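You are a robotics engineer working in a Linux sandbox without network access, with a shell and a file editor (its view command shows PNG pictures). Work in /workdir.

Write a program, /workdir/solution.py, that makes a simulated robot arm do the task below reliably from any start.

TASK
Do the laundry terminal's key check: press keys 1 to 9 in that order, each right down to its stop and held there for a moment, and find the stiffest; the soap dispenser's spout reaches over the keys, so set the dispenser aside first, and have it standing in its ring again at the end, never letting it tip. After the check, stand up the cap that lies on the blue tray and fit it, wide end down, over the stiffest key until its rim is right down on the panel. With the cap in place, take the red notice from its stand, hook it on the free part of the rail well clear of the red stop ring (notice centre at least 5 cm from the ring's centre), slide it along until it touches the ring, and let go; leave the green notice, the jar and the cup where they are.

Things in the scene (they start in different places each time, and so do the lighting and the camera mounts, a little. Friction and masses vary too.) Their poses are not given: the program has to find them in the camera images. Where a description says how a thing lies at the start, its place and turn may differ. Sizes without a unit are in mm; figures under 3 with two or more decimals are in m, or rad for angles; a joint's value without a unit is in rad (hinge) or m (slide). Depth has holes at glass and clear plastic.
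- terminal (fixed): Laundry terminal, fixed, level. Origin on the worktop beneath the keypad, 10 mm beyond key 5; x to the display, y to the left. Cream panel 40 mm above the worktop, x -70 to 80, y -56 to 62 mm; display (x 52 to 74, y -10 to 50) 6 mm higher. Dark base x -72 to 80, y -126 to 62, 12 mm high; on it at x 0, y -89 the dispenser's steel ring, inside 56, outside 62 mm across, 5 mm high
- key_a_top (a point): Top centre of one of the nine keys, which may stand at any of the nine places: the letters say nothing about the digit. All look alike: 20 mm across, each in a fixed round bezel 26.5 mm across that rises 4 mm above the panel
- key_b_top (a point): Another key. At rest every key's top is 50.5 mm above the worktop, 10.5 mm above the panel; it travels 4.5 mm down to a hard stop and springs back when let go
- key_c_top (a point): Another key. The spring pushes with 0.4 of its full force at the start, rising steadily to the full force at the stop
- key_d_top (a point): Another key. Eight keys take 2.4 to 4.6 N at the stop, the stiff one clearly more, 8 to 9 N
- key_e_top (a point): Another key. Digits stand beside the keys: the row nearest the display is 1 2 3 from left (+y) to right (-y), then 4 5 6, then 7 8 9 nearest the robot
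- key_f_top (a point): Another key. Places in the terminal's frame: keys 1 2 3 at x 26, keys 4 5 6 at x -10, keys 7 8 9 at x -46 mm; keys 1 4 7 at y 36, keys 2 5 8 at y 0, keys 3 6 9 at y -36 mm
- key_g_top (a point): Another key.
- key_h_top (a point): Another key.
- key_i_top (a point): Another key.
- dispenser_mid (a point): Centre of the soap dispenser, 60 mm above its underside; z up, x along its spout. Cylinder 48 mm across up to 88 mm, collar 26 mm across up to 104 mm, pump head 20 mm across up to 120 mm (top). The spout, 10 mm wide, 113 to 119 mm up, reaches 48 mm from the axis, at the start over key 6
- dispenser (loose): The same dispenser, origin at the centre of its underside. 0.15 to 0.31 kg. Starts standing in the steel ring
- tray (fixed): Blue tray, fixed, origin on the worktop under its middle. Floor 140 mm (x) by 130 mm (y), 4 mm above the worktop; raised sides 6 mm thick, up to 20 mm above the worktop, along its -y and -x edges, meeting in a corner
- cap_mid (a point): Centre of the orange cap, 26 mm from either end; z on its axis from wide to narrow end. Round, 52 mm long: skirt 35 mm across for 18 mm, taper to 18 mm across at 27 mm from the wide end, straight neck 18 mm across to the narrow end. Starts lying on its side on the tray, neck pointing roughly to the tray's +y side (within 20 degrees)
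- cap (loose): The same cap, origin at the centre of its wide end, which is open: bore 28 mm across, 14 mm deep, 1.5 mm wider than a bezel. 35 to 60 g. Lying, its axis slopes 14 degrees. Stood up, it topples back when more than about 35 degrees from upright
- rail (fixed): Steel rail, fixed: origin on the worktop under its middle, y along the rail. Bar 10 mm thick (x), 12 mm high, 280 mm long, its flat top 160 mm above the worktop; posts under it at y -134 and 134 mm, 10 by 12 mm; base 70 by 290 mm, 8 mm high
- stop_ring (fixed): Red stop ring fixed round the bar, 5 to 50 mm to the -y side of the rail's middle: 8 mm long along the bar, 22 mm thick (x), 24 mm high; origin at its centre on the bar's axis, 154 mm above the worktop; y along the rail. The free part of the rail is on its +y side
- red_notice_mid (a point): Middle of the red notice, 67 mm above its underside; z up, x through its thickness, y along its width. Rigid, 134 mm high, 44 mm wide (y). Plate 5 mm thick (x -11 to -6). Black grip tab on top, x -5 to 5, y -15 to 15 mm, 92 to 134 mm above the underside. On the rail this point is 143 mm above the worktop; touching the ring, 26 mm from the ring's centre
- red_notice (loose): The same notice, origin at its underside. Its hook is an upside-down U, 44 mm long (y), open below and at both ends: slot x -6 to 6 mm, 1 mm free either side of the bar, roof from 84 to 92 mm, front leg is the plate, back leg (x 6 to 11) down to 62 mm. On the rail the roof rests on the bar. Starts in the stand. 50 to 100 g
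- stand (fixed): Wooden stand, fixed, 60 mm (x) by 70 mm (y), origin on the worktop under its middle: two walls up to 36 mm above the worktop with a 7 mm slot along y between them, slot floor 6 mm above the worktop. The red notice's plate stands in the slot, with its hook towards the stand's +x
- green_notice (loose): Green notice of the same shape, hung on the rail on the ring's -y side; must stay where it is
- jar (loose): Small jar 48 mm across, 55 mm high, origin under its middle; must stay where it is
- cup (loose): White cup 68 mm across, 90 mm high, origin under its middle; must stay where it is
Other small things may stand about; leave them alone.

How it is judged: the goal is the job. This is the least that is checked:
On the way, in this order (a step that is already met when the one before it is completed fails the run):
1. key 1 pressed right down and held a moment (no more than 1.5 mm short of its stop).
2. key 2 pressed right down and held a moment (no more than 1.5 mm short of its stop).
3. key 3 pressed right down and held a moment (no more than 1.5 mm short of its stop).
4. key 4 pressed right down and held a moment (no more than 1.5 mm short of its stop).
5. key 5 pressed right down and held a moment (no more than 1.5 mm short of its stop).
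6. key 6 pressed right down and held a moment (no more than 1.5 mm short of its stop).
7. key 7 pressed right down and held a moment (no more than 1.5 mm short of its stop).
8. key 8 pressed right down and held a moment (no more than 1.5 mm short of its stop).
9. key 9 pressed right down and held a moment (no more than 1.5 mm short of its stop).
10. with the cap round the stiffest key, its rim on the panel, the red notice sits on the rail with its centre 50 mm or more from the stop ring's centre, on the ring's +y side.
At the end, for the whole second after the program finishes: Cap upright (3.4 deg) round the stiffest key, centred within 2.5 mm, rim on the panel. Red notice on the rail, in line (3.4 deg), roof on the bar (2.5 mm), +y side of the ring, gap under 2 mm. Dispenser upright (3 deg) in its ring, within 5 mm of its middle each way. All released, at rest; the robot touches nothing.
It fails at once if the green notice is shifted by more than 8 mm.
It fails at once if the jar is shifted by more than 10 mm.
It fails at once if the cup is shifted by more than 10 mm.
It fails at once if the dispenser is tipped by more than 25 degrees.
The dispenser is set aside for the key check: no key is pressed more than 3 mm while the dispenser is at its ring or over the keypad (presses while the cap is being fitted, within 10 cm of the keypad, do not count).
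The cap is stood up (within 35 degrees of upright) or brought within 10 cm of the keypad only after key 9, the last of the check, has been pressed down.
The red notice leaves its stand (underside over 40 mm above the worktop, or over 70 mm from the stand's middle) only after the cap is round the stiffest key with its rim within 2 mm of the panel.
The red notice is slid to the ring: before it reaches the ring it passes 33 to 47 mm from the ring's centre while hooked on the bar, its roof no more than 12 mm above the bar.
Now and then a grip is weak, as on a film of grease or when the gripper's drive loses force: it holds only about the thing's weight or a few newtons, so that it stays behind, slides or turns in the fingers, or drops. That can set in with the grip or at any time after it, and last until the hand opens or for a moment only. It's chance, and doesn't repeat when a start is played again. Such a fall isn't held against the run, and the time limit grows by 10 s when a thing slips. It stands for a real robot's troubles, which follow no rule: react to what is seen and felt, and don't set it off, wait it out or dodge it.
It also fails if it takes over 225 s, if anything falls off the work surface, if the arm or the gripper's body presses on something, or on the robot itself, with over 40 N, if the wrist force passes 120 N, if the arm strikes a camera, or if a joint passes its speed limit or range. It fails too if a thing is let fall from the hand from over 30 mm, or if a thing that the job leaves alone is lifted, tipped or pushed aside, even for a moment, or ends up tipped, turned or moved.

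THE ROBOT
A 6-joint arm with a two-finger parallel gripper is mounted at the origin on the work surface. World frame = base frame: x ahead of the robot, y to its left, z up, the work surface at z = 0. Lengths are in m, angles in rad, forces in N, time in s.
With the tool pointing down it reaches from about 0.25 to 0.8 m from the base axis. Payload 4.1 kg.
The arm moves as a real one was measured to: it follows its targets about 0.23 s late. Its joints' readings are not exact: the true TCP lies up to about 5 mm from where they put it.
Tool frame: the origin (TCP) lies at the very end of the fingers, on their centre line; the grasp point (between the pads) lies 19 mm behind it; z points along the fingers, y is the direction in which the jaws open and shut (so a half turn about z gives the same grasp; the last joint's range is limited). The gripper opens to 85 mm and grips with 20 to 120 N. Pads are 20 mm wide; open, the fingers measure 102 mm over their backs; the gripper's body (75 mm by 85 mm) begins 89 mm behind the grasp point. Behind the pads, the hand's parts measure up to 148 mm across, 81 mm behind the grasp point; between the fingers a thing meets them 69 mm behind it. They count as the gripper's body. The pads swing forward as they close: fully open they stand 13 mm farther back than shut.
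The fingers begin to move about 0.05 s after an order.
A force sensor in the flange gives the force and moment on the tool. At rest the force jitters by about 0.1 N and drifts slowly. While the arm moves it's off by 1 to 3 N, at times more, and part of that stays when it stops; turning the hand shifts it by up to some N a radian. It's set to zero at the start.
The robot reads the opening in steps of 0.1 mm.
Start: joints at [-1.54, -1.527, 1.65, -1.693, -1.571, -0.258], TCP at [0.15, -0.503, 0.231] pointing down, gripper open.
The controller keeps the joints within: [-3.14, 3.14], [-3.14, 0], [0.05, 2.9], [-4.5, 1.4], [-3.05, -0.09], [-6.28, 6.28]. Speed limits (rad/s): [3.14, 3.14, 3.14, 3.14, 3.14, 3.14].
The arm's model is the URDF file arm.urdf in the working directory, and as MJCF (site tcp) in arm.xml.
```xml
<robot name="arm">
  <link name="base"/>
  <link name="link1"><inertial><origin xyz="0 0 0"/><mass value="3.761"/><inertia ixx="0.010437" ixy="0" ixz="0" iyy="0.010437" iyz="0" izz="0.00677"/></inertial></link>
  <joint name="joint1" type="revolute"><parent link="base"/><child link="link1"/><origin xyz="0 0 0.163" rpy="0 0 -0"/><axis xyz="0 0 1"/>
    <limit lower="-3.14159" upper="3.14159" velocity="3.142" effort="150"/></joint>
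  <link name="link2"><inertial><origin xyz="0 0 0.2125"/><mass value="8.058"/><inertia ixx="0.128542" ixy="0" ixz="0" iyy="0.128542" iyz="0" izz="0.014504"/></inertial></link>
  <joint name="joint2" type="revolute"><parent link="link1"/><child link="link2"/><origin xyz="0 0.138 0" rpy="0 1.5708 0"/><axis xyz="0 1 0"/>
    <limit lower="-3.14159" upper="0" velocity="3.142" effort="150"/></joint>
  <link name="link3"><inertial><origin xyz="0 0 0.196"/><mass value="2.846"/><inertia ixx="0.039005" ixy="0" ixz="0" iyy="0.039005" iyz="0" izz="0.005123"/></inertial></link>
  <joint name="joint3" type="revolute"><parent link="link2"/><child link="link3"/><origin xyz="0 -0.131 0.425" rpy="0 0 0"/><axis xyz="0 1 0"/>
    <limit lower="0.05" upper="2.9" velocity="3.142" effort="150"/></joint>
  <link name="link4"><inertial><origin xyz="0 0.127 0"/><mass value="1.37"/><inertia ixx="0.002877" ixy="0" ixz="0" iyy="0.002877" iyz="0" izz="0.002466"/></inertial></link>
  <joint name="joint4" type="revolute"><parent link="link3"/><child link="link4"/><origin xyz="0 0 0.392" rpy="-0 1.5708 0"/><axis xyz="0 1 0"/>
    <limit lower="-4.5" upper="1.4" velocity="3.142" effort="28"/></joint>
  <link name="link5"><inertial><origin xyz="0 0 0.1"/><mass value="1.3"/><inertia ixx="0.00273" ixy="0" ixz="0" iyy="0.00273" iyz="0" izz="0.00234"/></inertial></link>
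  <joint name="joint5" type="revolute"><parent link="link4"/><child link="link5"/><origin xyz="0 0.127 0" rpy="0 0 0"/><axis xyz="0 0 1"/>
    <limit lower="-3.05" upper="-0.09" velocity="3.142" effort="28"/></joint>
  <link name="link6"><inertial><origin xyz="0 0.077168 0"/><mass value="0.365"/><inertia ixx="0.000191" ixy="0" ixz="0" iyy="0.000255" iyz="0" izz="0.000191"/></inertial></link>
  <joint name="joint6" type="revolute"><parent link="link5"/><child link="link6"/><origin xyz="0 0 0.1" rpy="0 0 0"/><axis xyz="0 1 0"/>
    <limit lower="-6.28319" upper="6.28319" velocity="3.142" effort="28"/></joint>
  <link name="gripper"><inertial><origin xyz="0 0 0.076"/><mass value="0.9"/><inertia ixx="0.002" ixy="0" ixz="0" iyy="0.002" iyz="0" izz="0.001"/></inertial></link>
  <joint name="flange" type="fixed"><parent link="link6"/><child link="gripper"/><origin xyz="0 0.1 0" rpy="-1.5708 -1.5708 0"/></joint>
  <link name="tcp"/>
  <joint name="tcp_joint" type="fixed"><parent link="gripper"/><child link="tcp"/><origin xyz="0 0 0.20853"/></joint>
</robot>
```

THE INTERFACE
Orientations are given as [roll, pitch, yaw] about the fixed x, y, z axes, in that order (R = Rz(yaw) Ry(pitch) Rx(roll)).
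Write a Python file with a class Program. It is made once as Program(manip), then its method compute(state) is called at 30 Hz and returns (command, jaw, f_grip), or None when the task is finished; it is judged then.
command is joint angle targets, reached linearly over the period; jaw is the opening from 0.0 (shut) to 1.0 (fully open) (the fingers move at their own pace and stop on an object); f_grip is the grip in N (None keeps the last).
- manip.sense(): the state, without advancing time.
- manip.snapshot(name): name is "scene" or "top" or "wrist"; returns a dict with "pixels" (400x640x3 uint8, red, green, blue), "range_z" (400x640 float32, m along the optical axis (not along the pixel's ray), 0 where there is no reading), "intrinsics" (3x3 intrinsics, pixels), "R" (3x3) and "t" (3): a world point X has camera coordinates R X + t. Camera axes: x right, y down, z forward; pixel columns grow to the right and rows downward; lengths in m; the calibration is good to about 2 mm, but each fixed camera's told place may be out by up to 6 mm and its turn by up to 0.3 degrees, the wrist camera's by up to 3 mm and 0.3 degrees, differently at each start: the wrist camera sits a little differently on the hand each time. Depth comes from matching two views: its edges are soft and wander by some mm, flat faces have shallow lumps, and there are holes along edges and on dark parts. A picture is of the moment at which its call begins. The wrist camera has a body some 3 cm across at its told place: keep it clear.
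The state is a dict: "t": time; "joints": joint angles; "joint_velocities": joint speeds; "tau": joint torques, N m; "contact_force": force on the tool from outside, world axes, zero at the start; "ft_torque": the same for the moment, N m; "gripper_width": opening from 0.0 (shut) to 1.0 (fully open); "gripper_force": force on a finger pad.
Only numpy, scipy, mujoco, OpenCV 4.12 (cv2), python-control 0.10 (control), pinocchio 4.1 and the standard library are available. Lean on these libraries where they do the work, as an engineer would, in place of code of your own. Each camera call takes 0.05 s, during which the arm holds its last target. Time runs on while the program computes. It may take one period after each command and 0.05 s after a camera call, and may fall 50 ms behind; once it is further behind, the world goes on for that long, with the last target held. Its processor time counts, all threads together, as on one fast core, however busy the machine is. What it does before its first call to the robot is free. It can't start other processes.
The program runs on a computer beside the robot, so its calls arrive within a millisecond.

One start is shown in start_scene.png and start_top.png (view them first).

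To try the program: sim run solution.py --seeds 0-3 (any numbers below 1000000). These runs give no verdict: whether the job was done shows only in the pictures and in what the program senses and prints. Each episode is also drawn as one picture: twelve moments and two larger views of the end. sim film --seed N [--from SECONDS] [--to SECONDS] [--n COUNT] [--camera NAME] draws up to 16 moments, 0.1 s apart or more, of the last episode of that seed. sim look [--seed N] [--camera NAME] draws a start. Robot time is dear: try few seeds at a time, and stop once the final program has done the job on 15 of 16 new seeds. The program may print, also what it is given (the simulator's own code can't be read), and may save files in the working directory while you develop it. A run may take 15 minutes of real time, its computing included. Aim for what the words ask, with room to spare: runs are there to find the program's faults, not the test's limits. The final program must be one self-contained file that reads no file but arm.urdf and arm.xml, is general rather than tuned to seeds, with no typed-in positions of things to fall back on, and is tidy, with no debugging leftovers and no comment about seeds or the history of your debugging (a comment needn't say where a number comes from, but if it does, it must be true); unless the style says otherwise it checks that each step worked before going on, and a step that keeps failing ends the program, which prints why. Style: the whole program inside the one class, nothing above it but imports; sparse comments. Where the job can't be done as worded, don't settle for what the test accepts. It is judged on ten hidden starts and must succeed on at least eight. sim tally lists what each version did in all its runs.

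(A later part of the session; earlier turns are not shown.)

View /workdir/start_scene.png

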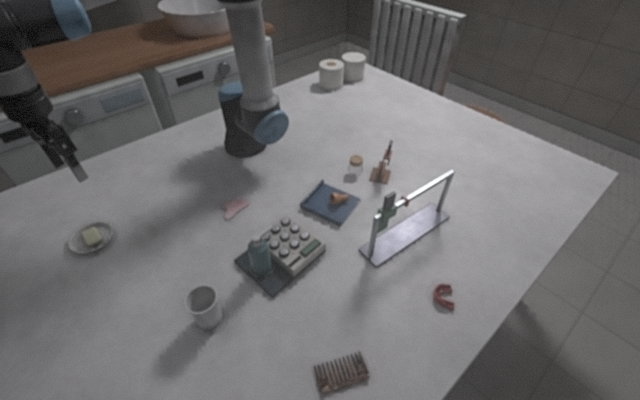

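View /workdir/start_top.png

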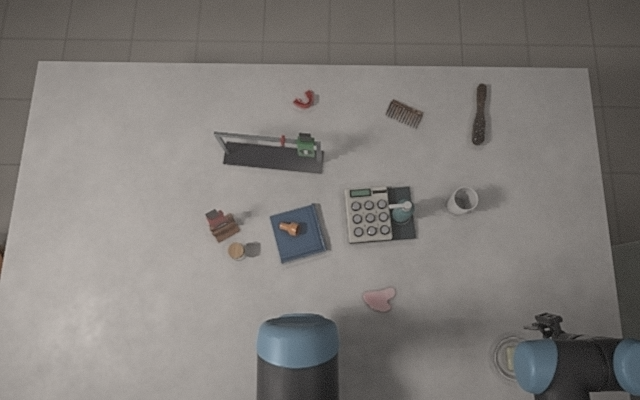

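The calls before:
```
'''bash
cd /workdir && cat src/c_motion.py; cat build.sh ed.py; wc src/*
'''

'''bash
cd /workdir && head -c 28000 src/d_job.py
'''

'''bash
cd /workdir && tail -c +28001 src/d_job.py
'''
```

```text
    # ---- Planning

    def line(self, q, T, spacing=0.02):
        """Joint waypoints that take the tool straight to T, or None if it is out of reach."""
        start = self.fk(q)
        shift, turn = T[:3, 3] - start[:3, 3], cv2.Rodrigues(start[:3, :3].T @ T[:3, :3])[0].ravel()
        path = [q]
        for s in np.linspace(0, 1, int(max(norm(shift), 0.15 * norm(turn)) / spacing) + 3)[1:]:
            q = self.ik(self.pose(s * shift) @ start @ self.pose(turn=s * turn), q)
            if q is None or np.abs(q - path[-1]).max() > 25 * spacing:
                return None
            path.append(q)
        return np.array(path)

    def reach(self, T):
        yaw = self.heading(T[:3, 3]) - 0.25
        roll = (yaw - self.heading(T[:3, 1]) + np.pi / 2) % (2 * np.pi) - np.pi
        return self.ik(T, np.array([yaw, -1.4, 1.8, -2.0, -np.pi / 2, roll]))

    def room(self, path, opening, load=None):
        """Least clearance along a path, beyond each part's own margin, of the hand, wrist and load."""
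        if path is None or any(q is None or abs(q[5]) > self.ROLL_LIMIT for q in path):
            return -1.0
        half = opening / 2
        # Centre x, centre z, half sizes and margin of the fingers, knuckles, linkage, body and camera.
        hand = np.array([[0, -0.025, 0.010, half + 0.009, 0.025, 0.003],
                         [0, -0.055, 0.017, half + 0.030, 0.018, 0.008],
                         [0, -0.095, 0.020, 0.064 + half / 4, 0.030, 0.012],
                         [0, -0.160, 0.040, 0.043, 0.055, 0.015],
                         [0.07, -0.190, 0.035, 0.030, 0.020, 0.020]])
        hand[1:, 5] *= self.caution
        centres = hand[:, :1] * [1, 0, 0] + hand[:, 1:2] * self.UP
        least = 0.05
        for q in path:
            T = self.fk(q)
            elbow, *wrist = self.data.xpos[3:8].copy()
            links = np.vstack([np.linspace(a, b, 6) for a, b in zip([(elbow + wrist[0]) / 2, *wrist], wrist)])
            near = self.obstacles[np.abs(self.obstacles - self.apply(T, [0, 0, -0.05])).max(1) < 0.22]
            local = self.apply(inv(T), near).T
            for centre, size, margin in zip(centres, hand[:, 2:5], hand[:, 5]):
                gaps = (np.abs(local - centre[:, None]) - size[:, None]).max(0)
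                least = min(least, gaps.min(initial=1) - margin)
            lowest = self.apply(T, centres)[:, 2] - hand[:, 2:5] @ np.abs(T[2, :3]) - hand[:, 5]
            least = min(least, lowest[1:].min(), links[:, 2].min() - 0.085,
                        norm(links[:10] - self.apply(T, [0.084, 0, -0.189]), axis=1).min() - 0.105)
            for point in links[links[:, 2] < 0.31][::2]:
                least = min(least, norm(self.obstacles[::2] - point, axis=1).min() - 0.07 - 0.01 * self.caution)
            if load is not None:
                local = self.apply(inv(T @ load.pose), near)
                gaps = np.maximum(load.shape.corners.min(0) - local, local - load.shape.corners.max(0)).max(1)
                bottom = self.apply(T @ load.pose, load.shape.corners)[:, 2].min()
                least = min(least, gaps.min(initial=bottom) - load.margin)
            if least < 0:
                break
        return least

    def roomy_yaw(self, places, hold, opening):
        """The yaw nearest to the present one that leaves the hand room at all the places."""
        def space(yaw):
            return min(0.008, *(self.room([self.reach(T @ self.upright((0, 0, 0), yaw) @ hold)], opening) for T in places))

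        return max(self.heading(self.target[:3, 0]) + np.radians([0, 30, -30, 60, -60, 90, -90, 135, -135]), key=space)

    def route(self, q, T, opening, load=None):
        """Up, across and down to T, crossing as low as the obstacles allow. Returns the legs, or None."""
        start = self.fk(q)
        first, last = start[2, 3], T[2, 3]
        if self.room([self.reach(T)], opening) <= 0:
            return None
        heights = np.arange(max(first, last), 0.42, 0.02)
        for a, b in dict.fromkeys(pair for h in heights for pair in [(h, h), (h, last), (first, h), (first, last)]):
            up = self.line(q, self.raised(start, a - first))
            across = None if up is None else self.line(up[-1], self.raised(T, b - last))
            if across is None:
                continue
            roll = across[-1, 5]
            if abs(roll) > (3.3 if abs(roll - q[5]) > 2.2 else 5.2) and min(-start[2, 2], -T[2, 2]) > 0.95:
                across[:, 5] -= np.linspace(0, 2 * np.pi, len(across)) * np.sign(roll)
            if self.room(across, opening, load) > 0:
                down = self.line(across[-1], T)
                if self.room(down, opening) > 0 and self.room(up[2:], opening) > -0.005 and self.room(up[3:], opening, load) > -0.012:
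                    return [up, across, down]
        return None

    # ---- Motion

    def tick(self):
        yield
        self.recent.append((self.tcp[2, 3], self.state["contact_force"][2]))
        if self.held and self.grip_is_weak():
            self.held.loosened = True
        if self.held and self.opening < self.held.width - 0.004:
            self.held = None
            raise self.Setback("it slipped out of the fingers")

    def wait(self, seconds):
        for _ in range(round(seconds / self.DT)):
            yield from self.tick()

    def settle(self):
        yield from self.wait(0.13)
        for _ in range(20):
            if np.abs(self.state["joints"] - self.q).max() < 4e-4:
                break
            yield from self.tick()

    def follow(self, path, speed=0.45, watch=None):
        if path is None or np.abs(path[:, 5]).max() > self.ROLL_LIMIT:
            raise self.Setback("the pose is out of reach")
        length = norm(self.fk(path[-1])[:3, 3] - self.fk(path[0])[:3, 3])
        sweep = np.abs(np.diff(path, axis=0)).max() * (len(path) - 1)
        if sweep < 1e-4:
            return
        pace = 0.75 if self.held else 1.0
        cruise = max(length / speed, sweep / (2.1 * pace))
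        effort = max(length / (1.3 * pace), sweep / (5.5 * pace))
        ramp = max(min(np.sqrt(effort), effort / cruise), 0.08)
        cruise = max(cruise, effort / ramp, ramp)
        velocity = np.convolve(np.ones(int(np.ceil(cruise / self.DT))), np.hanning(int(ramp / self.DT) + 3)[1:-1] ** 0.5)
        curve = CubicSpline(np.linspace(0, 1, len(path)), path)
        zero = np.array(self.state["contact_force"])
        for i, s in enumerate(np.cumsum(velocity) / velocity.sum()):
            self.q = curve(s)
            yield from self.tick()
            if norm(self.state["contact_force"] - zero) > 25 + 10 * min(sweep, 2):
                self.halt("it ran into something")
            if watch and i % (2 if self.grip_is_weak() else 7) == 1 and watch():
                self.halt("it slides in the fingers")

    def halt(self, reason):
        self.q = self.q_before = np.array(self.state["joints"])
        raise self.Setback(reason)

    def move(self, T, speed=0.45):
        yield from self.follow(self.line(self.q, T), speed)

    def travel(self, T):
        legs = self.route(self.q, T, max(self.opening, 0.085 * self.jaw), self.held)
        if legs is None:
            raise self.Setback("there is no clear way")
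        for leg in legs:
            yield from self.follow(leg, 0.25 if self.held else 0.45)

    def force(self, seconds=0.13):
        samples = []
        for _ in range(round(seconds / self.DT)):
            yield from self.tick()
            samples.append(self.state["contact_force"])
        return np.mean(samples, axis=0)

    def tare(self):
        yield from self.settle()
        return (yield from self.force())

    def feel(self, direction, distance, speed, limit, zero=None, press=0.0):
        """Creep along `direction` until something pushes back with `limit` newtons. Returns whether it did."""
        if zero is None:
            zero = yield from self.tare()
        start = self.target
        for gone in np.arange(0, distance + 0.3 * speed, speed * self.DT)[1:]:
            q = self.ik(self.pose(min(gone, distance) * direction) @ start, self.q)
            if q is None:
                raise self.Setback("the pose is out of reach")
            self.q = q
            yield from self.tick()
            push = self.state["contact_force"] - zero
            if -push @ direction > limit or norm(push) > limit + 12:
                reached = (self.tcp[:3, 3] - start[:3, 3]) @ direction
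                self.q = self.ik(self.pose((reached + press) * direction) @ start, self.q)
                yield from self.wait(0.25)
                return True
        return False

    def look(self, point, height, yaw=None, aside=0.0):
        """Picture `point` from above with the empty hand, and update the obstacle map."""
        if yaw is None:
            yaw = self.heading(self.target[:3, 1]) + np.pi / 2
        self.jaw = 1.0
        T = self.down([*point[:2], height], yaw) @ self.pose((-0.025, aside, 0))
        radius = norm(T[:2, 3])
        T[:2, 3] *= np.clip(radius, 0.28, 0.76) / radius
        while T[2, 3] < 0.3 and self.room([self.reach(T)], 0.085) < 0.005:
            T = self.raised(T, 0.02)
        yield from self.travel(T)
        return (yield from self.glance())

    def glance(self):
        yield from self.settle()
        view = self.picture()
        self.remember(view)
        self.floor = view.floor
        return view

    # ---- Handling

    def fingers(self, opening):
        self.jaw = min(opening / 0.085, 1.0)
        history = []
        for _ in range(60):
            yield
            history.append(self.opening)
            if abs(self.opening - opening) < 0.001 or len(history) > 4 and np.ptp(history[-4:]) < 0.00015:
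                break

    def pick(self, shape, T, grasp, width, opening, approach, margin=0.008):
        """Come straight down over the last `approach` metres and grip the thing at T."""
        yield from self.fingers(opening)
        yield from self.travel(self.raised(grasp, approach))
        self.forget(shape, T)
        self.exit = SimpleNamespace(opening=opening, height=approach)
        yield from self.move(grasp, 0.1)
        yield from self.settle()
        for _ in range(3):
            yield from self.fingers(width + 0.012)
            for gap in np.linspace(width + 0.008, width - 0.004, 10):
                self.jaw = gap / 0.085
                yield
            yield from self.fingers(0)
            if not self.grip_is_weak():
                break
        if not 0.65 * width < self.opening < width + 0.003 or self.opening < width - 0.01:
            raise self.Setback("the grip missed")
        self.held = SimpleNamespace(shape=shape, pose=inv(grasp) @ T, margin=margin, home=None, loosened=False,
                                    width=min(self.opening, width - 0.003))

    def grip_is_weak(self):
        return self.state["gripper_force"] < 0.55 * self.grip

    def inspect_grip(self):
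        """Measure how the thing sits in the fingers. Returns the view and how far the thing has shifted."""
        yield from self.settle()
        view, held = self.picture(), self.held
        held.loosened = False
        expected = view.tcp @ held.pose
        pivot = 3 + np.abs(held.pose[1, :3]).argmax()

        def shift(T):
            return norm(self.apply(T, held.shape.corners) - self.apply(expected, held.shape.corners), axis=1).max()

        T, score = self.refit(view, held.shape, expected, free=(0, 1, 2))
        score += 0.04
        for turn, slide in product((0, 0.3, -0.3, 0.8, -0.8), (0, 0.008, 0.018)):
            start = view.tcp @ self.pose((0, 0, slide), (0, turn, 0)) @ held.pose
            other, rival = self.refit(view, held.shape, start, free=(0, 1, 2, pivot))
            if rival > score:
                T, score = other, rival
            if score > (0.6 if shift(T) < 0.0025 else 0.8):
                break
        if score < 0.35:
            raise self.Setback("it is not where it was gripped")
        held.pose = inv(view.tcp) @ T
        return view, shift(T)

    def slip_watch(self, view):
        """A quick test, for use on the move, of whether the held thing has shifted since `view`."""
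        patch = self.silhouette(view, self.held.shape.parts, view.tcp @ self.held.pose) & (view.depth > 0)

        def slipped():
            depth = self.manip.snapshot("wrist")["range_z"][patch] * self.depth_scale
            return np.median(np.abs(depth - view.depth[patch])) > 0.005

        return slipped

    def lift(self, shift):
        yield from self.move(self.pose(shift) @ self.target, 0.06)
        view, slip = yield from self.inspect_grip()
        if slip > 0.008 or self.grip_is_weak():
            raise self.Setback("the grip does not hold")
        return view

    def holding(self, T):
        """The tool pose that puts the held thing at T."""
        return T @ inv(self.held.pose)

    def set_down(self, floor):
        gap = self.apply(self.target @ self.held.pose, self.held.shape.corners)[:, 2].min() - floor
        if gap > 0.004:
            yield from self.move(self.raised(self.target, 0.003 - gap), 0.06)
        yield from self.feel(-self.UP, np.clip(gap, 0, 0.003) + 0.003, 0.006, 3.5)

    def let_go(self):
        self.held = None
        yield from self.fingers(self.exit.opening)
        way_out, self.exit = self.raised(self.target, self.exit.height), None
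        yield from self.move(way_out)

    def put_down(self):
        """Put the held thing back if it has a home, else on whatever is beneath it."""
        home = self.held.home
        if home is not None and norm((self.target - self.holding(home))[:2, 3]) > 0.015:
            yield from self.travel(self.holding(home @ self.pose((0, 0, 0.045))))
            yield from self.feel(-home[:3, 2], 0.05, 0.012, 6.0)
            return
        corners = self.apply(self.target @ self.held.pose, self.held.shape.corners)
        bottom = corners[:, 2].min()
        beneath = norm((self.obstacles - corners.mean(0))[:, :2], axis=1) < 0.035
        drop = max(bottom - self.obstacles[beneath, 2].max(initial=0.005) - 0.005, 0)
        yield from self.move(self.raised(self.target, -drop), 0.08)
        yield from self.feel(-self.UP, max(min(bottom - drop + 0.004, self.target[2, 3] - 0.01), 0.001), 0.012, 6.0)

    def recover(self):
        if self.held:
            try:
                yield from self.put_down()
            except self.Setback as trouble:
                if self.held:
                    raise
                self.say(f"putting it down: {trouble}")
        if self.exit:
            yield from self.let_go()

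    def attempt(self, name, step, tries=4):
        for _ in range(tries):
            try:
                yield from self.recover()
                return (yield from step())
            except self.Setback as trouble:
                self.say(f"{name}: {trouble}")
        yield from self.recover()
        raise self.Failure(f"{name} failed {tries} times")

cat src/*.py > solution.py; cat solution.py devtail.py > dev.py
import glob
def rep(a,b):
    n=0
    for f in sorted(glob.glob('/workdir/src/*.py')):
        s=open(f).read()
        if a in s: n+=s.count(a);open(f,'w').write(s.replace(a,b))
    if n!=1: print('!!',n,a[:70])
def func(name,new):
    import re
    for f in sorted(glob.glob('/workdir/src/*.py')):
        s=open(f).read();i=s.find('    def %s('%name)
        if i>=0:
            m=re.search(r'\n    (def |@|# ----)',s[i+5:]);j=i+5+m.start()+1 if m else len(s)
            open(f,'w').write(s[:i]+(new.strip('\n')+'\n\n' if new else '')+s[j:]);return
    print('!! no',name)
  167   710  6471 src/a_head.py
  314  1963 17908 src/b_vision.py
  321  1693 15003 src/c_motion.py
  534  3312 30708 src/d_job.py
 1336  7678 70090 total
```

```text
    # ---- The job

    def job(self):
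        yield from self.attempt("finding the terminal", self.find_terminal, 3)
        yield from self.attempt("setting the dispenser aside", lambda: self.move_dispenser(self.parking, 0.015))
        self.springs = []
        yield from self.attempt("the key check", self.check_keys, 3)
        self.cap_place, self.cap_turned = self.tray, False
        yield from self.attempt("looking round the tray", lambda: self.look(self.tray, 0.27), 2)
        yield from self.attempt("fitting the cap", self.fit_cap, 6)
        seat = self.terminal @ self.upright(self.SEAT, np.pi / 2)
        yield from self.attempt("putting the dispenser back", lambda: self.move_dispenser(seat, 0.004))
        yield from self.attempt("finding the rail", self.find_rail, 3)
        self.notice_place = self.stand
        yield from self.attempt("hanging the notice", self.hang_notice, 5)
        self.say("done")

    def find_terminal(self):
        if self.obstacles is None:
            self.survey()
        views = []
        for height, turn in ((0.27, -1.4), (0.155, -1.4), (0.155, 0.1), (0.155, np.pi / 2)):
            yaw = self.heading(self.terminal[:3, 0]) + turn
            views.append((yield from self.look(self.terminal[:3, 3], height, yaw)))
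            if len(views) == 1:
                self.terminal = self.panel_pose(views[0])
        self.calibrate(views)
        self.bottle = self.terminal @ self.upright(self.SEAT, np.pi / 2)
        self.parking = self.free_spot(views)

    # ---- Dispenser

    def free_spot(self, views):
        """Bare worktop near the ring with room for the dispenser and the hand."""
        bare, taken = [], []
        for view in views:
            cloud = view.cloud[::3, ::3]
            rise = cv2.medianBlur(np.float32(np.nan_to_num(cloud[..., 2] - view.floor)), 3)
            valid = (cloud[..., 2] < 0.1) & (cv2.dilate(view.hidden, np.ones((21, 21), np.uint8))[::3, ::3] == 0)
            flat = (np.abs(rise) < 0.004) & (view.hsv[::3, ::3, 1] < 40)
            bare.append(cloud[valid & flat][:, :2])
            taken.append(cloud[valid & ~flat][:, :2])
        bare, taken = KDTree(np.vstack(bare)), KDTree(np.vstack([*taken, self.obstacles[:, :2]]))
        options = []
        for x, y in product(np.arange(-0.21, 0.211, 0.015), np.arange(-0.275, -0.09, 0.015)):
            T = self.terminal @ self.upright((x, y, 0), np.pi / 2)
            space = taken.query(T[:2, 3], k=5)[0][-1]
            foot = self.apply(T, self.box((-20, 0, 20), (-20, 0, 20), (0,)))[:, :2]
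            aside = norm([x, y] - self.SEAT[:2]) > 0.11 and norm(self.KEYS[:, :2] - [x, y + 0.048], axis=1).min() > 0.095
            if aside and space > 0.04 and bare.query(foot)[0].max() < 0.008 and 0.3 < norm(T[:2, 3]) < 0.77:
                # Carried along x, the dispenser has a pad on either side that it could topple to.
                options.append((abs(x) + 2.5 * abs(y - self.SEAT[1]) - 2.5 * min(space, 0.06), T))
        tall = self.obstacles[(self.obstacles[:, 2] > 0.02) & (self.apply(inv(self.terminal), self.obstacles)[:, 1] < -0.07)
                              & (norm((self.obstacles - self.bottle[:3, 3])[:, :2], axis=1) > 0.06)]
        tall = KDTree(tall[:, :2])
        for _, T in sorted(options, key=lambda option: option[0]):
            lane = tall.query(np.linspace(self.bottle[:2, 3], T[:2, 3], 15), k=5)[0][:, -1].min()
            if lane > 0.06 and self.room([self.reach(T @ self.down((0, 0, 0.05), 0))], 0.085) > 0.008:
                return T
        raise self.Setback("there is no free spot for the dispenser")

    def see_dispenser(self, view):
        offset = view.cloud - self.bottle[:3, 3]
        near = (norm(offset[..., :2], axis=-1) < 0.09) & (view.hidden == 0)
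        body = self.surface(view, near & self.coloured(view, "teal") & (view.cloud[..., 2] > 0.06))
        if len(body) < 100:
            raise self.Setback("the dispenser is not in sight")
        shoulder = np.percentile(body[:, 2], 90)
        centre = cv2.minEnclosingCircle(np.float32(body[body[:, 2] > shoulder - 0.010, :2]))[0]
        points = self.surface(view, near & (view.cloud[..., 2] > shoulder - 0.03) & (view.cloud[..., 2] < shoulder + 0.04))
        radius = norm(points[:, :2] - centre, axis=1)
        spout = points[(points[:, 2] > shoulder + 0.017) & (radius > 0.025) & (radius < 0.055), :2]
        yaw = self.heading(spout.mean(0) - centre if len(spout) > 20 else self.bottle[:3, 0])
        T, _ = self.fit([view], self.dispenser, self.upright([*centre, shoulder - 0.093], yaw),
                        points[radius < 0.032], free=(0, 1, 2), reaches=(0, 8))
        self.bottle, score = self.refit(view, self.dispenser, T, free=(0, 1, 2))
        leaning, rival = self.refit(view, self.dispenser, T, reaches=(0, 12, 8, 4, 2))
        if self.tilt(leaning) > 3.5 and rival > score + 0.04:
            self.bottle, score = leaning, rival
        if score < 0.4:
            raise self.Setback("the dispenser does not look right")

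    def move_dispenser(self, goal, tolerance):
        def in_place():
            return norm((self.bottle - goal)[:3, 3]) < tolerance and self.tilt(self.bottle) < 3

        self.see_dispenser((yield from self.look(self.bottle[:3, 3], 0.155, self.heading(self.bottle[:3, 0]))))
        if not in_place():
            self.grip = 60.0
            grasp = self.bottle @ self.down((0, 0, 0.05), 0)
            try:
                yield from self.pick(self.dispenser, self.bottle, grasp, 0.048, 0.085, 0.155 - grasp[2, 3])
                over_ring = self.terminal[2, 3] + 0.026
                view = yield from self.lift((over_ring - self.bottle[2, 3]) * self.UP)
                path = self.line(self.q, self.holding(self.raised(goal, over_ring - goal[2, 3])))
                yield from self.follow(path, 0.06, self.slip_watch(view))
                yield from self.inspect_grip()
                yield from self.move(self.holding(self.raised(goal, 0.008)), 0.05)
                yield from self.set_down(goal[2, 3])
                yield from self.let_go()
            finally:
                self.bottle = self.upright([*self.target[:2, 3], goal[2, 3]], self.heading(self.target[:3, 0]))
            self.see_dispenser((yield from self.glance()))
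        if not in_place():
            raise self.Setback("the dispenser is not in its place")
        off_ring = norm(self.bottle[:3, 3] - self.apply(self.terminal, self.SEAT))
        self.say(f"the dispenser stands {1000 * off_ring:.1f} mm from the middle of its ring")

    # ---- Keys

    def check_keys(self):
        corners = [self.pose(self.apply(self.terminal, key)) for key in self.KEYS[[0, 2, 6, 8]]]
        yaw = self.roomy_yaw(corners, self.down((0, 0, 0.006), 0), 0.0)
        self.grip = 60.0

        def above_stop(key, height):
            return self.down(self.apply(self.terminal, key + (0.006 + height) * self.UP), yaw)

        yield from self.fingers(0)
        yield from self.travel(above_stop(self.KEYS[len(self.springs)], 0.02))
        for key in self.KEYS[len(self.springs):]:
            yield from self.move(above_stop(key, 0.009))
            zero = yield from self.tare()
            self.recent.clear()
            if self.springs:
                yield from self.move(above_stop(key, 0.0012), 0.03)
            found = yield from self.feel(-self.UP, 0.004 if self.springs else 0.016, 0.005, 12.0, zero, press=0.0005)
            bottom = self.tcp[2, 3] - above_stop(key, 0)[2, 3]
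            spring = [push - zero[2] for z, push in self.recent if 0.0006 < z - self.tcp[2, 3] < 0.0024]
            yield from self.wait(0.4)
            yield from self.move(above_stop(key, bottom + 0.010))
            if not found or not spring:
                raise self.Setback(f"key {len(self.springs) + 1} did not reach its stop")
            if not self.springs:
                # The first stop tells how far off the camera's heights are.
                self.terminal = self.raised(self.terminal, bottom)
                self.mount = self.raised(self.mount, -bottom)
            self.springs.append(np.median(spring))
        yield from self.move(self.raised(self.target, 0.04))
        *_, second, stiffest = np.argsort(self.springs)
        self.say(f"key forces {np.round(self.springs, 1)} N, the stiffest is key {stiffest + 1}")
        if self.springs[stiffest] - self.springs[second] < 1.0:
            self.springs = []
            raise self.Setback("no key is clearly the stiffest")
        self.key = self.KEYS[stiffest]

    # ---- Cap

    def search(self, shape, attitudes, last_place, height):
        """Look where the thing last was, then wherever the fixed cameras see its colour, until it is recognised."""
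        places = [last_place]
        for place in places:
            z = height if place is last_place else 0.27
            for _ in range(3):
                view = yield from self.look(place, z)
                T = self.spot(view, shape, attitudes, place)
                if T is None:
                    break
                middle = self.apply(T, shape.corners.mean(0))
                if z == height and norm((middle - place)[:2]) < 0.07:
                    return T, view
                place, z = middle, height
            if len(places) == 1:
                places += self.sightings(shape.colour, last_place) + [last_place.copy()]
        raise self.Setback("it is nowhere to be seen")

    def sightings(self, colour, near):
        places = []
        for view in (self.picture("top"), self.picture("scene")):
            for blob in self.blobs(self.coloured(view, colour) & (np.abs(view.cloud[..., 2] - 0.04) < 0.06), 25):
                place = np.median(view.cloud[blob], axis=0)
                if norm((place - near)[:2]) < 0.45 and all(norm(place - other) > 0.06 for other in places):
                    places.append(place)
        return sorted(places, key=lambda place: norm((place - near)[:2]))[:3]

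    def spot(self, view, shape, attitudes, place):
        overhead = cv2.dilate((view.cloud[..., 2] > 0.12).astype(np.uint8), np.ones((11, 11), np.uint8))
        view.hidden = view.hidden | overhead
        mask = self.coloured(view, shape.colour) & (view.hidden == 0)
        across_bar = cv2.dilate(mask.astype(np.uint8), np.ones((45, 45), np.uint8)) & overhead > 0
        blobs = [ndimage.binary_fill_holes(blob) & (view.hidden == 0) for blob in self.blobs(mask | across_bar, 300)]
        blobs = [blob for blob in blobs if np.count_nonzero(view.depth[blob]) > 250]
        for blob in sorted(blobs, key=lambda b: norm((np.nanmedian(view.cloud[b], axis=0) - place)[:2]))[:3]:
            T, score = self.recognise(view, shape, blob, attitudes)
            if score > 0.36:
                return T
        return None

    def find_cap(self):
        attitudes = [self.upright((0, 0, 0), np.radians(yaw)) @ self.pose(turn=(0, np.radians(tilt), 0))
                     for tilt, yaw in [(0, 0), (180, 0), *product([104], range(0, 360, 30))]]
        T, view = yield from self.search(self.cap, attitudes, self.cap_place, 0.115)
        self.cap_place = self.apply(T, [0, 0, 0.026])
        self.tray = np.r_[self.tray[:2], self.floor + 0.004]
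        for blob in self.blobs(self.coloured(view, "blue") & (view.cloud[..., 2] < 0.025), 5000):
            centre, sides, _ = cv2.minAreaRect(np.float32(view.cloud[blob][:, :2]))
            if np.allclose(sorted(sides), (0.130, 0.140), atol=0.008):
                self.tray[:2] = centre
        self.forget(self.cap, T)
        return T

    def cap_seated(self, T):
        miss = self.apply(inv(self.terminal), T[:3, 3]) - self.key
        seated = norm(miss[:2]) < 0.003 and abs(miss[2]) < 0.0015 and self.tilt(T) < 5
        if seated:
            self.say(f"the cap is seated, off by {np.round(1000 * miss, 1)} mm and {self.tilt(T):.1f} degrees")
        return seated

    def fit_cap(self):
        try:
            for _ in range(7):
                cap = yield from self.find_cap()
                if self.cap_seated(cap):
                    self.obstacles = np.vstack([self.obstacles, self.apply(cap, self.cap.corners)])
                    self.caution = 1.0
                    return
                self.grip = 40.0
                yield from self.seat_cap(cap) if self.tilt(cap) < 35 else self.stand_cap(cap)
        except self.Setback:
            if self.exit:
                self.cap_place = self.target[:3, 3]
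            raise
        raise self.Setback("the cap is not on its key")

    def stand_plan(self, cap, q_now):
        """A leaning grip on the neck from which the hand can swing the lying cap upright on the tray."""
        plans = []
        for angle, flip in product(np.radians([60, 50, 70, 65, 55, 75]), (0, np.pi)):
            if len(plans) > 3:
                break
            hold = self.pose((0, 0, 0.038), (0, -angle, 0)) @ self.down((0, 0, -0.003), flip)
            q = self.reach(cap @ hold)
            first = self.room([q], 0.04)
            if first <= 0 or q[2] < 0.6:
                continue
            for turn in np.radians([0, 45, -45, 90, -90, 135, -135]):
                goal = self.upright(self.tray, self.heading(cap[:3, 2]) + turn)
                swing = self.line(q, self.raised(goal @ hold, 0.03), 0.05)
                space = -1 if swing is None else min(first, self.room([self.ik(goal @ hold, swing[-1])], 0.06), 0.008)
                if space > 0 and self.room(swing[2:], 0.02) > 0:
                    merit = space - 0.002 * abs(turn) - 0.01 * abs(angle - 1) - 0.001 * abs(q[5] - q_now[5])
                    plans.append(SimpleNamespace(merit=merit, space=space, grasp=cap @ hold, goal=goal))
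                    if space == 0.008:
                        break
        for plan in sorted(plans, key=lambda plan: -plan.merit)[:4]:
            legs = self.route(q_now, self.raised(plan.grasp, 0.045), 0.04)
            if legs and self.route(legs[-1][-1], self.raised(plan.goal @ inv(cap) @ plan.grasp, 0.025), 0.02):
                return plan
        return None

    def turn_plan(self, cap):
        """A grip from above that lays the cap on the tray, pointing where the hand has room to lean."""
        lean = np.radians(min(self.tilt(cap), 125))
        holds = [self.pose((0, 0, 0.039), (0, -lean, 0)) @ self.down((0, 0, -0.008), flip) for flip in (0, np.pi)]
        holds = [hold for hold in holds if self.room([self.reach(cap @ hold)], 0.04) > -0.003]
        holds.sort(key=lambda hold: -(cap @ hold)[:3, 0] @ self.target[:3, 0])
        plans = []
        for shift in ((0, 0, 0), (0.02, 0, 0), (-0.015, 0, 0), (0, 0.02, 0), (0, -0.015, 0)):
            for turn in np.radians(sorted(range(-165, 180, 30), key=abs)):
                goal = (self.upright(self.tray + shift, self.heading(cap[:3, 2]) + turn)
                        @ self.pose((-0.025, 0, 0.0213), (0, np.radians(104), 0)))
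                for hold in [hold for hold in holds if self.room([self.reach(goal @ hold)], 0.04) > 0][:1]:
                    after = self.stand_plan(goal, self.reach(self.raised(goal @ hold, 0.09)))
                    if after:
                        plans.append(SimpleNamespace(space=after.space, grasp=cap @ hold, goal=goal))
                        if after.space > 0.0055:
                            return plans[-1]
            if any(plan.space > 0.003 for plan in plans):
                break
        return max(plans, key=lambda plan: plan.space, default=None)

    def roll_cap(self, cap):
        """Roll the cap under a fingertip, away from whatever leaves no room beside its neck."""
        def crowding(side):
            return np.sum(norm(self.obstacles - self.apply(cap, [0, 0.03 * side, 0.039]), axis=1) < 0.045)

        away = min((1, -1), key=crowding) * cap[:3, 1]
        corners = self.apply(cap, self.cap.corners)
        top = corners[corners[:, 2].argmax()]
        yaw = self.heading(away if away @ self.target[:3, 0] > 0 else -away)
        yield from self.fingers(0)
        yield from self.travel(self.down(top - 0.007 * away + 0.008 * self.UP, yaw))
        yield from self.feel(-self.UP, 0.016, 0.008, 3.5, press=0.0003)
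        yield from self.move(self.pose(0.03 * away) @ self.target, 0.04)
        yield from self.move(self.raised(self.target, 0.03))

    def stand_cap(self, cap):
        cap = self.upright(cap[:3, 3], self.heading(cap[:3, 2])) @ self.pose(turn=(0, np.radians(self.tilt(cap)), 0))
        for self.caution in (1.0, 0.55):
            plan = self.stand_plan(cap, self.q)
            if plan is None and not (self.cap_turned and self.caution == 1):
                plan = self.turn_plan(cap)
                self.cap_turned = plan is not None
            if plan:
                break
        else:
            return (yield from self.roll_cap(cap))
        yield from self.pick(self.cap, cap, plan.grasp, 0.018, 0.04, 0.045)
        yield from self.lift(0.04 * self.UP)
        yield from self.travel(self.holding(self.raised(plan.goal, 0.025)))
        yield from self.inspect_grip()
        final = self.holding(self.raised(plan.goal, 0.006))
        if self.room(self.line(self.q, final), 0.02) < -0.003:
            raise self.Setback("the cap has turned in the fingers")
        yield from self.move(final, 0.05)
        yield from self.set_down(self.tray[2])
        yield from self.let_go()
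        self.cap_place = self.tray

    def seat_cap(self, cap):
        if self.tilt(cap) < 6:
            cap = self.pose(self.apply(cap, [0, 0, 0.026]) - 0.026 * self.UP)
        lean = np.cross(self.UP, cap[:3, 2])
        cap = self.pose(cap[:3, 3], lean / np.sinc(self.tilt(cap) / 180))
        hold = self.down((0, 0, 0.030), 0)
        place = self.apply(self.terminal, self.key)
        yaw = self.roomy_yaw([cap, self.pose(place)], hold, 0.045)
        cap = cap @ self.upright((0, 0, 0), yaw)
        yield from self.pick(self.cap, cap, cap @ hold, 0.018, 0.045, 0.045)
        yield from self.lift(0.02 * self.UP)
        yield from self.travel(self.holding(self.upright(place + 0.022 * self.UP, yaw)))
        # Cap and keys are measured in the same picture, so the camera's errors cancel.
        view, _ = yield from self.inspect_grip()
        terminal, share = self.fit([view], self.bezels, self.terminal, free=(0, 1), reaches=(4, 2))
        if share > 0.5:
            self.terminal = terminal
        goal = self.upright(self.apply(self.terminal, self.key), yaw)
        self.cap_place = goal[:3, 3]
        yield from self.move(self.holding(self.raised(goal, 0.014)), 0.04)
        shifts = [(r * np.cos(a), r * np.sin(a)) for r in (0.001, 0.002) for a in np.radians([0, 180, 60, 240, 120, 300])]
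        for shift in [(0, 0), *shifts]:
            yield from self.move(self.holding(goal @ self.pose((*shift, 0.006))), 0.03)
            yield from self.feel(-self.UP, 0.008, 0.005, 5.0)
            if (self.tcp @ self.held.pose)[2, 3] - goal[2, 3] < 0.002:
                break
            yield from self.move(self.raised(self.target, 0.002))
        yield from self.let_go()

    # ---- Notice

    def find_rail(self):
        for height in (0.27, 0.235, 0.255, 0.24):
            view = yield from self.look(self.apply(self.ring, [0, 0.03, 0]), height, self.heading(-self.ring[:3, 1]))
            before, self.ring = self.ring, self.stop_pose(view, self.ring)
            if height < 0.27 and norm((self.ring - before)[:3, 3]) < 0.0015:
                return
        raise self.Setback("the views of the stop ring disagree")

    def hung(self, along, lift=0.0, out=0.0, turn=0.0):
        """The notice's pose on the rail, its centre `along` from the stop ring's."""
        return self.ring @ self.upright((0, along, lift - 0.078), turn) @ self.pose((out, 0, 0))

    def on_rail(self, notice):
        x, y, z = self.apply(inv(self.ring) @ notice, [0, 0, 0.078])
        return abs(x) < 0.004 and 0.02 < y < 0.2 and abs(z) < 0.004 and self.tilt(notice) < 8

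    def off_rail(self, view):
        """Pixels that show neither the fingers nor the bar, the stop ring or the green notice."""
        x, y, z = np.moveaxis(self.apply(inv(self.ring), view.cloud), -1, 0)
        bar = (np.abs(x) < 0.0075) & (np.abs(y) < 0.21) & (np.abs(z) < 0.009)
        beyond = (np.abs(x) < 0.03) & (np.abs(y + 0.1) < 0.105) & (z > -0.1)
        return (view.hidden == 0) & ~bar & ~beyond

    def standing_notice(self, view):
        """A rough pose of the notice if it stands or hangs near its last known place, else None."""
        z, clear = view.cloud[..., 2], self.off_rail(view)
        red = view.cloud[clear & self.coloured(view, "red") & (z > 0.07)
                         & (norm(view.cloud[..., :2] - self.notice_place[:2], axis=-1) < 0.09)]
        if len(red) < 100:
            return None
        points = self.surface(view, clear & (z > 0.04) & (norm(view.cloud[..., :2] - np.median(red[:, :2], axis=0), axis=-1) < 0.035))
        if len(points) < 200:
            return None
        top = np.percentile(points[:, 2], 98)
        tab = points[points[:, 2] > top - 0.008]
        width = self.main_axis(tab)
        width *= -np.sign(width @ view.tcp[:3, 0])
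        return self.upright([*tab[:, :2].mean(0), top - 0.134], self.heading(width) - np.pi / 2)

    def find_notice(self):
        near_rail = np.all(np.abs(self.apply(inv(self.ring), self.notice_place)[:2]) < [0.05, 0.2])
        height = 0.235 if near_rail else 0.17
        views = [(yield from self.look(self.notice_place, height, self.heading(-self.ring[:3, 1])))]
        guess = self.standing_notice(views[0])
        for aside in (0.09, -0.09) if guess is not None else ():
            views.append((yield from self.look(guess[:3, 3], height, self.heading(-guess[:3, 1]), aside)))
            points = np.vstack([self.surface(v, (v.cloud[..., 2] > 0.04) & self.off_rail(v))[::3] for v in views])
            points = points[self.distance(self.notice, guess, points) < 0.022]
            fits = [self.fit(views, self.notice, guess @ self.upright((0, 0, 0), turn), points, reaches=(0, 8, 4, 2))[0]
                    for turn in (0, np.pi)]
            # Only the plate reaches below the hook, which tells front from back.
            plate = points[self.apply(inv(fits[0]), points)[:, 2] < 0.058]
            votes = [np.sum(np.abs(self.distance(self.notice, T, plate)) < 0.003) for T in fits]
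            T = fits[np.argmax(votes)]
            if self.overlap(views[-1], self.notice, T, self.coloured(views[-1], "red") & (views[-1].cloud[..., 2] > 0.04)) < 0.2:
                break
            if max(votes) > max(25, 0.7 * len(plate), 2 * min(votes)):
                return T
        attitudes = [self.upright((0, 0, 0), np.radians(yaw)) @ self.pose(turn=(0, np.pi / 2, 0))
                     @ self.upright((0, 0, 0), np.radians(roll))
                     for yaw, roll in product(range(0, 360, 20), range(0, 360, 90))]
        return (yield from self.search(self.notice, attitudes, self.notice_place, 0.17))[0]

    def hang_notice(self):
        self.grip = 50.0
        try:
            for _ in range(4):
                notice = yield from self.find_notice()
                self.notice_place = self.apply(notice, [0, 0, 0.067])
                if self.tilt(notice) < 35:
                    break
                yield from self.retrieve_notice(notice)
            else:
                raise self.Failure("the fallen notice cannot be stood up")
            ready = self.on_rail(notice) and notice[:3, 0] @ self.ring[:3, 0] > 0
            side = 1 if notice[:3, 1] @ self.target[:3, 0] > 0 else -1
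            grasp = notice @ self.down((0, 0, 0.102), side * np.pi / 2)
            yield from self.pick(self.notice, notice, grasp, 0.010, 0.04, 0.055, 0.015)
            if ready:
                yield from self.move(self.holding(self.hung(0.075, 0.002)), 0.035)
                yield from self.rest_on_bar()
            else:
                self.held.home = notice
                yield from self.lift(0.015 * notice[:3, 2])
                yield from self.move(self.holding(notice @ self.pose((0, 0, 0.045))), 0.06)
                if self.held.loosened:
                    raise self.Setback("the grip does not hold")
                if self.on_rail(notice):
                    yield from self.move(self.holding(notice @ self.pose((-0.045, 0, 0.045))), 0.06)
                yield from self.hook()
            yield from self.slide()
            yield from self.let_go()
        except self.Setback:
            if self.exit:
                self.notice_place = self.target[:3, 3]
            raise
        self.notice_place = self.hung(0.026)[:3, 3]
        notice, score = self.refit((yield from self.glance()), self.notice, self.hung(0.026), free=(0, 1, 2, 4, 5))
        gap = (inv(self.ring) @ notice)[1, 3] - 0.026
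        if score < 0.35 or not self.on_rail(notice) or gap > 0.0013:
            raise self.Setback("the notice does not hang against the ring")
        self.say(f"the notice hangs against the ring, measured gap {1000 * gap:.1f} mm")

    def flank_holds(self, notice, height, angles):
        """Grips on a fallen notice, `height` above its underside, for which the hand has room."""
        for angle, twist, flip in product(angles, (0, 180, 90, 270) if height > 0.1 else (0, 180), (0, np.pi)):
            hold = (self.upright((0, 0, height), np.radians(twist)) @ self.pose(turn=(0, np.radians(angle), 0))
                    @ self.down((0, 0, 0), flip))
            width = 0.044 if height < 0.1 else 0.010 if twist % 180 else 0.030
            grasp = notice @ hold
            if grasp[2, 2] < -0.55:
                spare = grasp[2, 3] - self.floor - 0.0015 - 0.010 * abs(grasp[2, 0])
                hold = hold @ self.pose((0, 0, min(spare / -grasp[2, 2], 0.006 if height > 0.1 else 0.012)))
                if self.room([self.reach(notice @ hold)], width + 0.016) > -0.003:
                    yield hold, width

    def retrieval_plan(self, notice):
        """A grip, a pull out from under the rail and, if the notice can be hung with that grip, which way round."""
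        for height, angles in ((0.114, (50, 65, 80)), (0.077, (90, 115)), (0.045, (90, 115)), (0.015, (90, 115, 135))):
            drags = []
            for hold, width in self.flank_holds(notice, height, angles):
                grasp, lifted = notice @ hold, self.raised(notice @ hold, 0.04)
                away = np.sign((inv(self.ring) @ grasp)[0, 3]) * self.ring[:3, 0]
                load = SimpleNamespace(shape=self.notice, pose=inv(hold), margin=0.006)
                legs = self.route(self.q, lifted, width + 0.016)
                for pull in (0, 0.08, 0.04) if legs else ():
                    plan = SimpleNamespace(grasp=grasp, width=width, lift=0.04, pull=pull * away, turn=None)
                    path = self.line(legs[-1][-1], self.pose(plan.pull) @ lifted)
                    if self.room(path, width, load) > 0:
                        for plan.turn in (0, np.pi) if height > 0.1 else ():
                            if self.route(path[-1], self.hung(0.075, 0.032, -0.04, plan.turn) @ hold, width, load):
                                return plan
                    plan.lift, plan.turn = 0.02, None
                    if pull and self.room([self.reach(self.pose(plan.pull) @ self.raised(grasp, plan.lift))], width) > -0.003:
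                        drags.append(plan)
            if drags:
                return drags[0]
        raise self.Setback("the fallen notice is out of reach")

    def retrieve_notice(self, notice):
        """Hang a fallen notice, either way round, where it can be gripped from above; failing that, draw it clear."""
        for height in (0, 0.02, 0.04):
            self.forget(self.notice, self.raised(notice, height), 0.009)
        plan = self.retrieval_plan(notice)
        yield from self.pick(self.notice, notice, plan.grasp, plan.width, plan.width + 0.016, 0.04, 0.004)
        yield from self.move(self.raised(self.target, plan.lift), 0.06)
```

```text
 yield from self.move(self.pose(plan.pull) @ self.target, 0.12)
        if plan.turn is None:
            self.notice_place = self.notice_place + plan.pull
            yield from self.put_down()
        else:
            yield from self.hook(plan.turn)
            self.notice_place = self.hung(0.075)[:3, 3]
            self.obstacles = np.vstack([self.obstacles, self.apply(self.hung(0.075), self.notice.corners)])
            self.exit.height = 0.07
        yield from self.let_go()

    def hook(self, turn=0.0):
        """Bring the plate up to the bar with the back leg passing above it, then lower the hook."""
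        yield from self.travel(self.holding(self.hung(0.075, 0.032, -0.04, turn)))
        _, slip = yield from self.inspect_grip()
        for out in (-0.04, -0.019) if slip > 0.004 else (-0.019,):
            path = self.line(self.q, self.holding(self.hung(0.075, 0.032, out, turn)))
            if self.room(path, self.opening) < -0.003:
                raise self.Setback("the notice has turned in the fingers")
            yield from self.follow(path, 0.06)
        if (yield from self.feel(self.hung(0, turn=turn)[:3, 0], 0.016, 0.025, 5.0, np.array(self.state["contact_force"]))):
            yield from self.move(self.holding(self.hung(0.075, 0.032, -0.04, turn)))
            raise self.Setback("the notice catches on the bar")
        for out in (0, 0.0012, -0.0012, 0.0024, -0.0024):
            if self.held.loosened:
                yield from self.inspect_grip()
            yield from self.move(self.holding(self.hung(0.075, 0.025, out, turn)), 0.04)
            if not (yield from self.feel(-self.UP, 0.007, 0.009, 4.0)):
                self.held.home = None
                yield from self.move(self.holding(self.hung(0.075, 0.003, out, turn)), 0.03)
                return (yield from self.rest_on_bar())
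        raise self.Setback("the hook does not go over the bar")

    def rest_on_bar(self):
        if not (yield from self.feel(-self.UP, 0.007, 0.005, 4.0)):
            raise self.Setback("the bar is not felt under the hook")
        yield from self.inspect_grip()
        if not self.on_rail(self.tcp @ self.held.pose):
            raise self.Setback("the notice does not sit on the bar")

    def slide(self):
        towards = -self.ring[:3, 1]
        yield from self.move(self.raised(self.target, 0.001))
        gap = (inv(self.ring) @ self.target @ self.held.pose)[1, 3] - 0.026
        yield from self.move(self.pose((gap - 0.004) * towards) @ self.target, 0.035)
        if not (yield from self.feel(towards, 0.009, 0.004, 2.5)):
            raise self.Setback("the stop ring is not felt")
        yield from self.move(self.raised(self.target, -0.0008))
```

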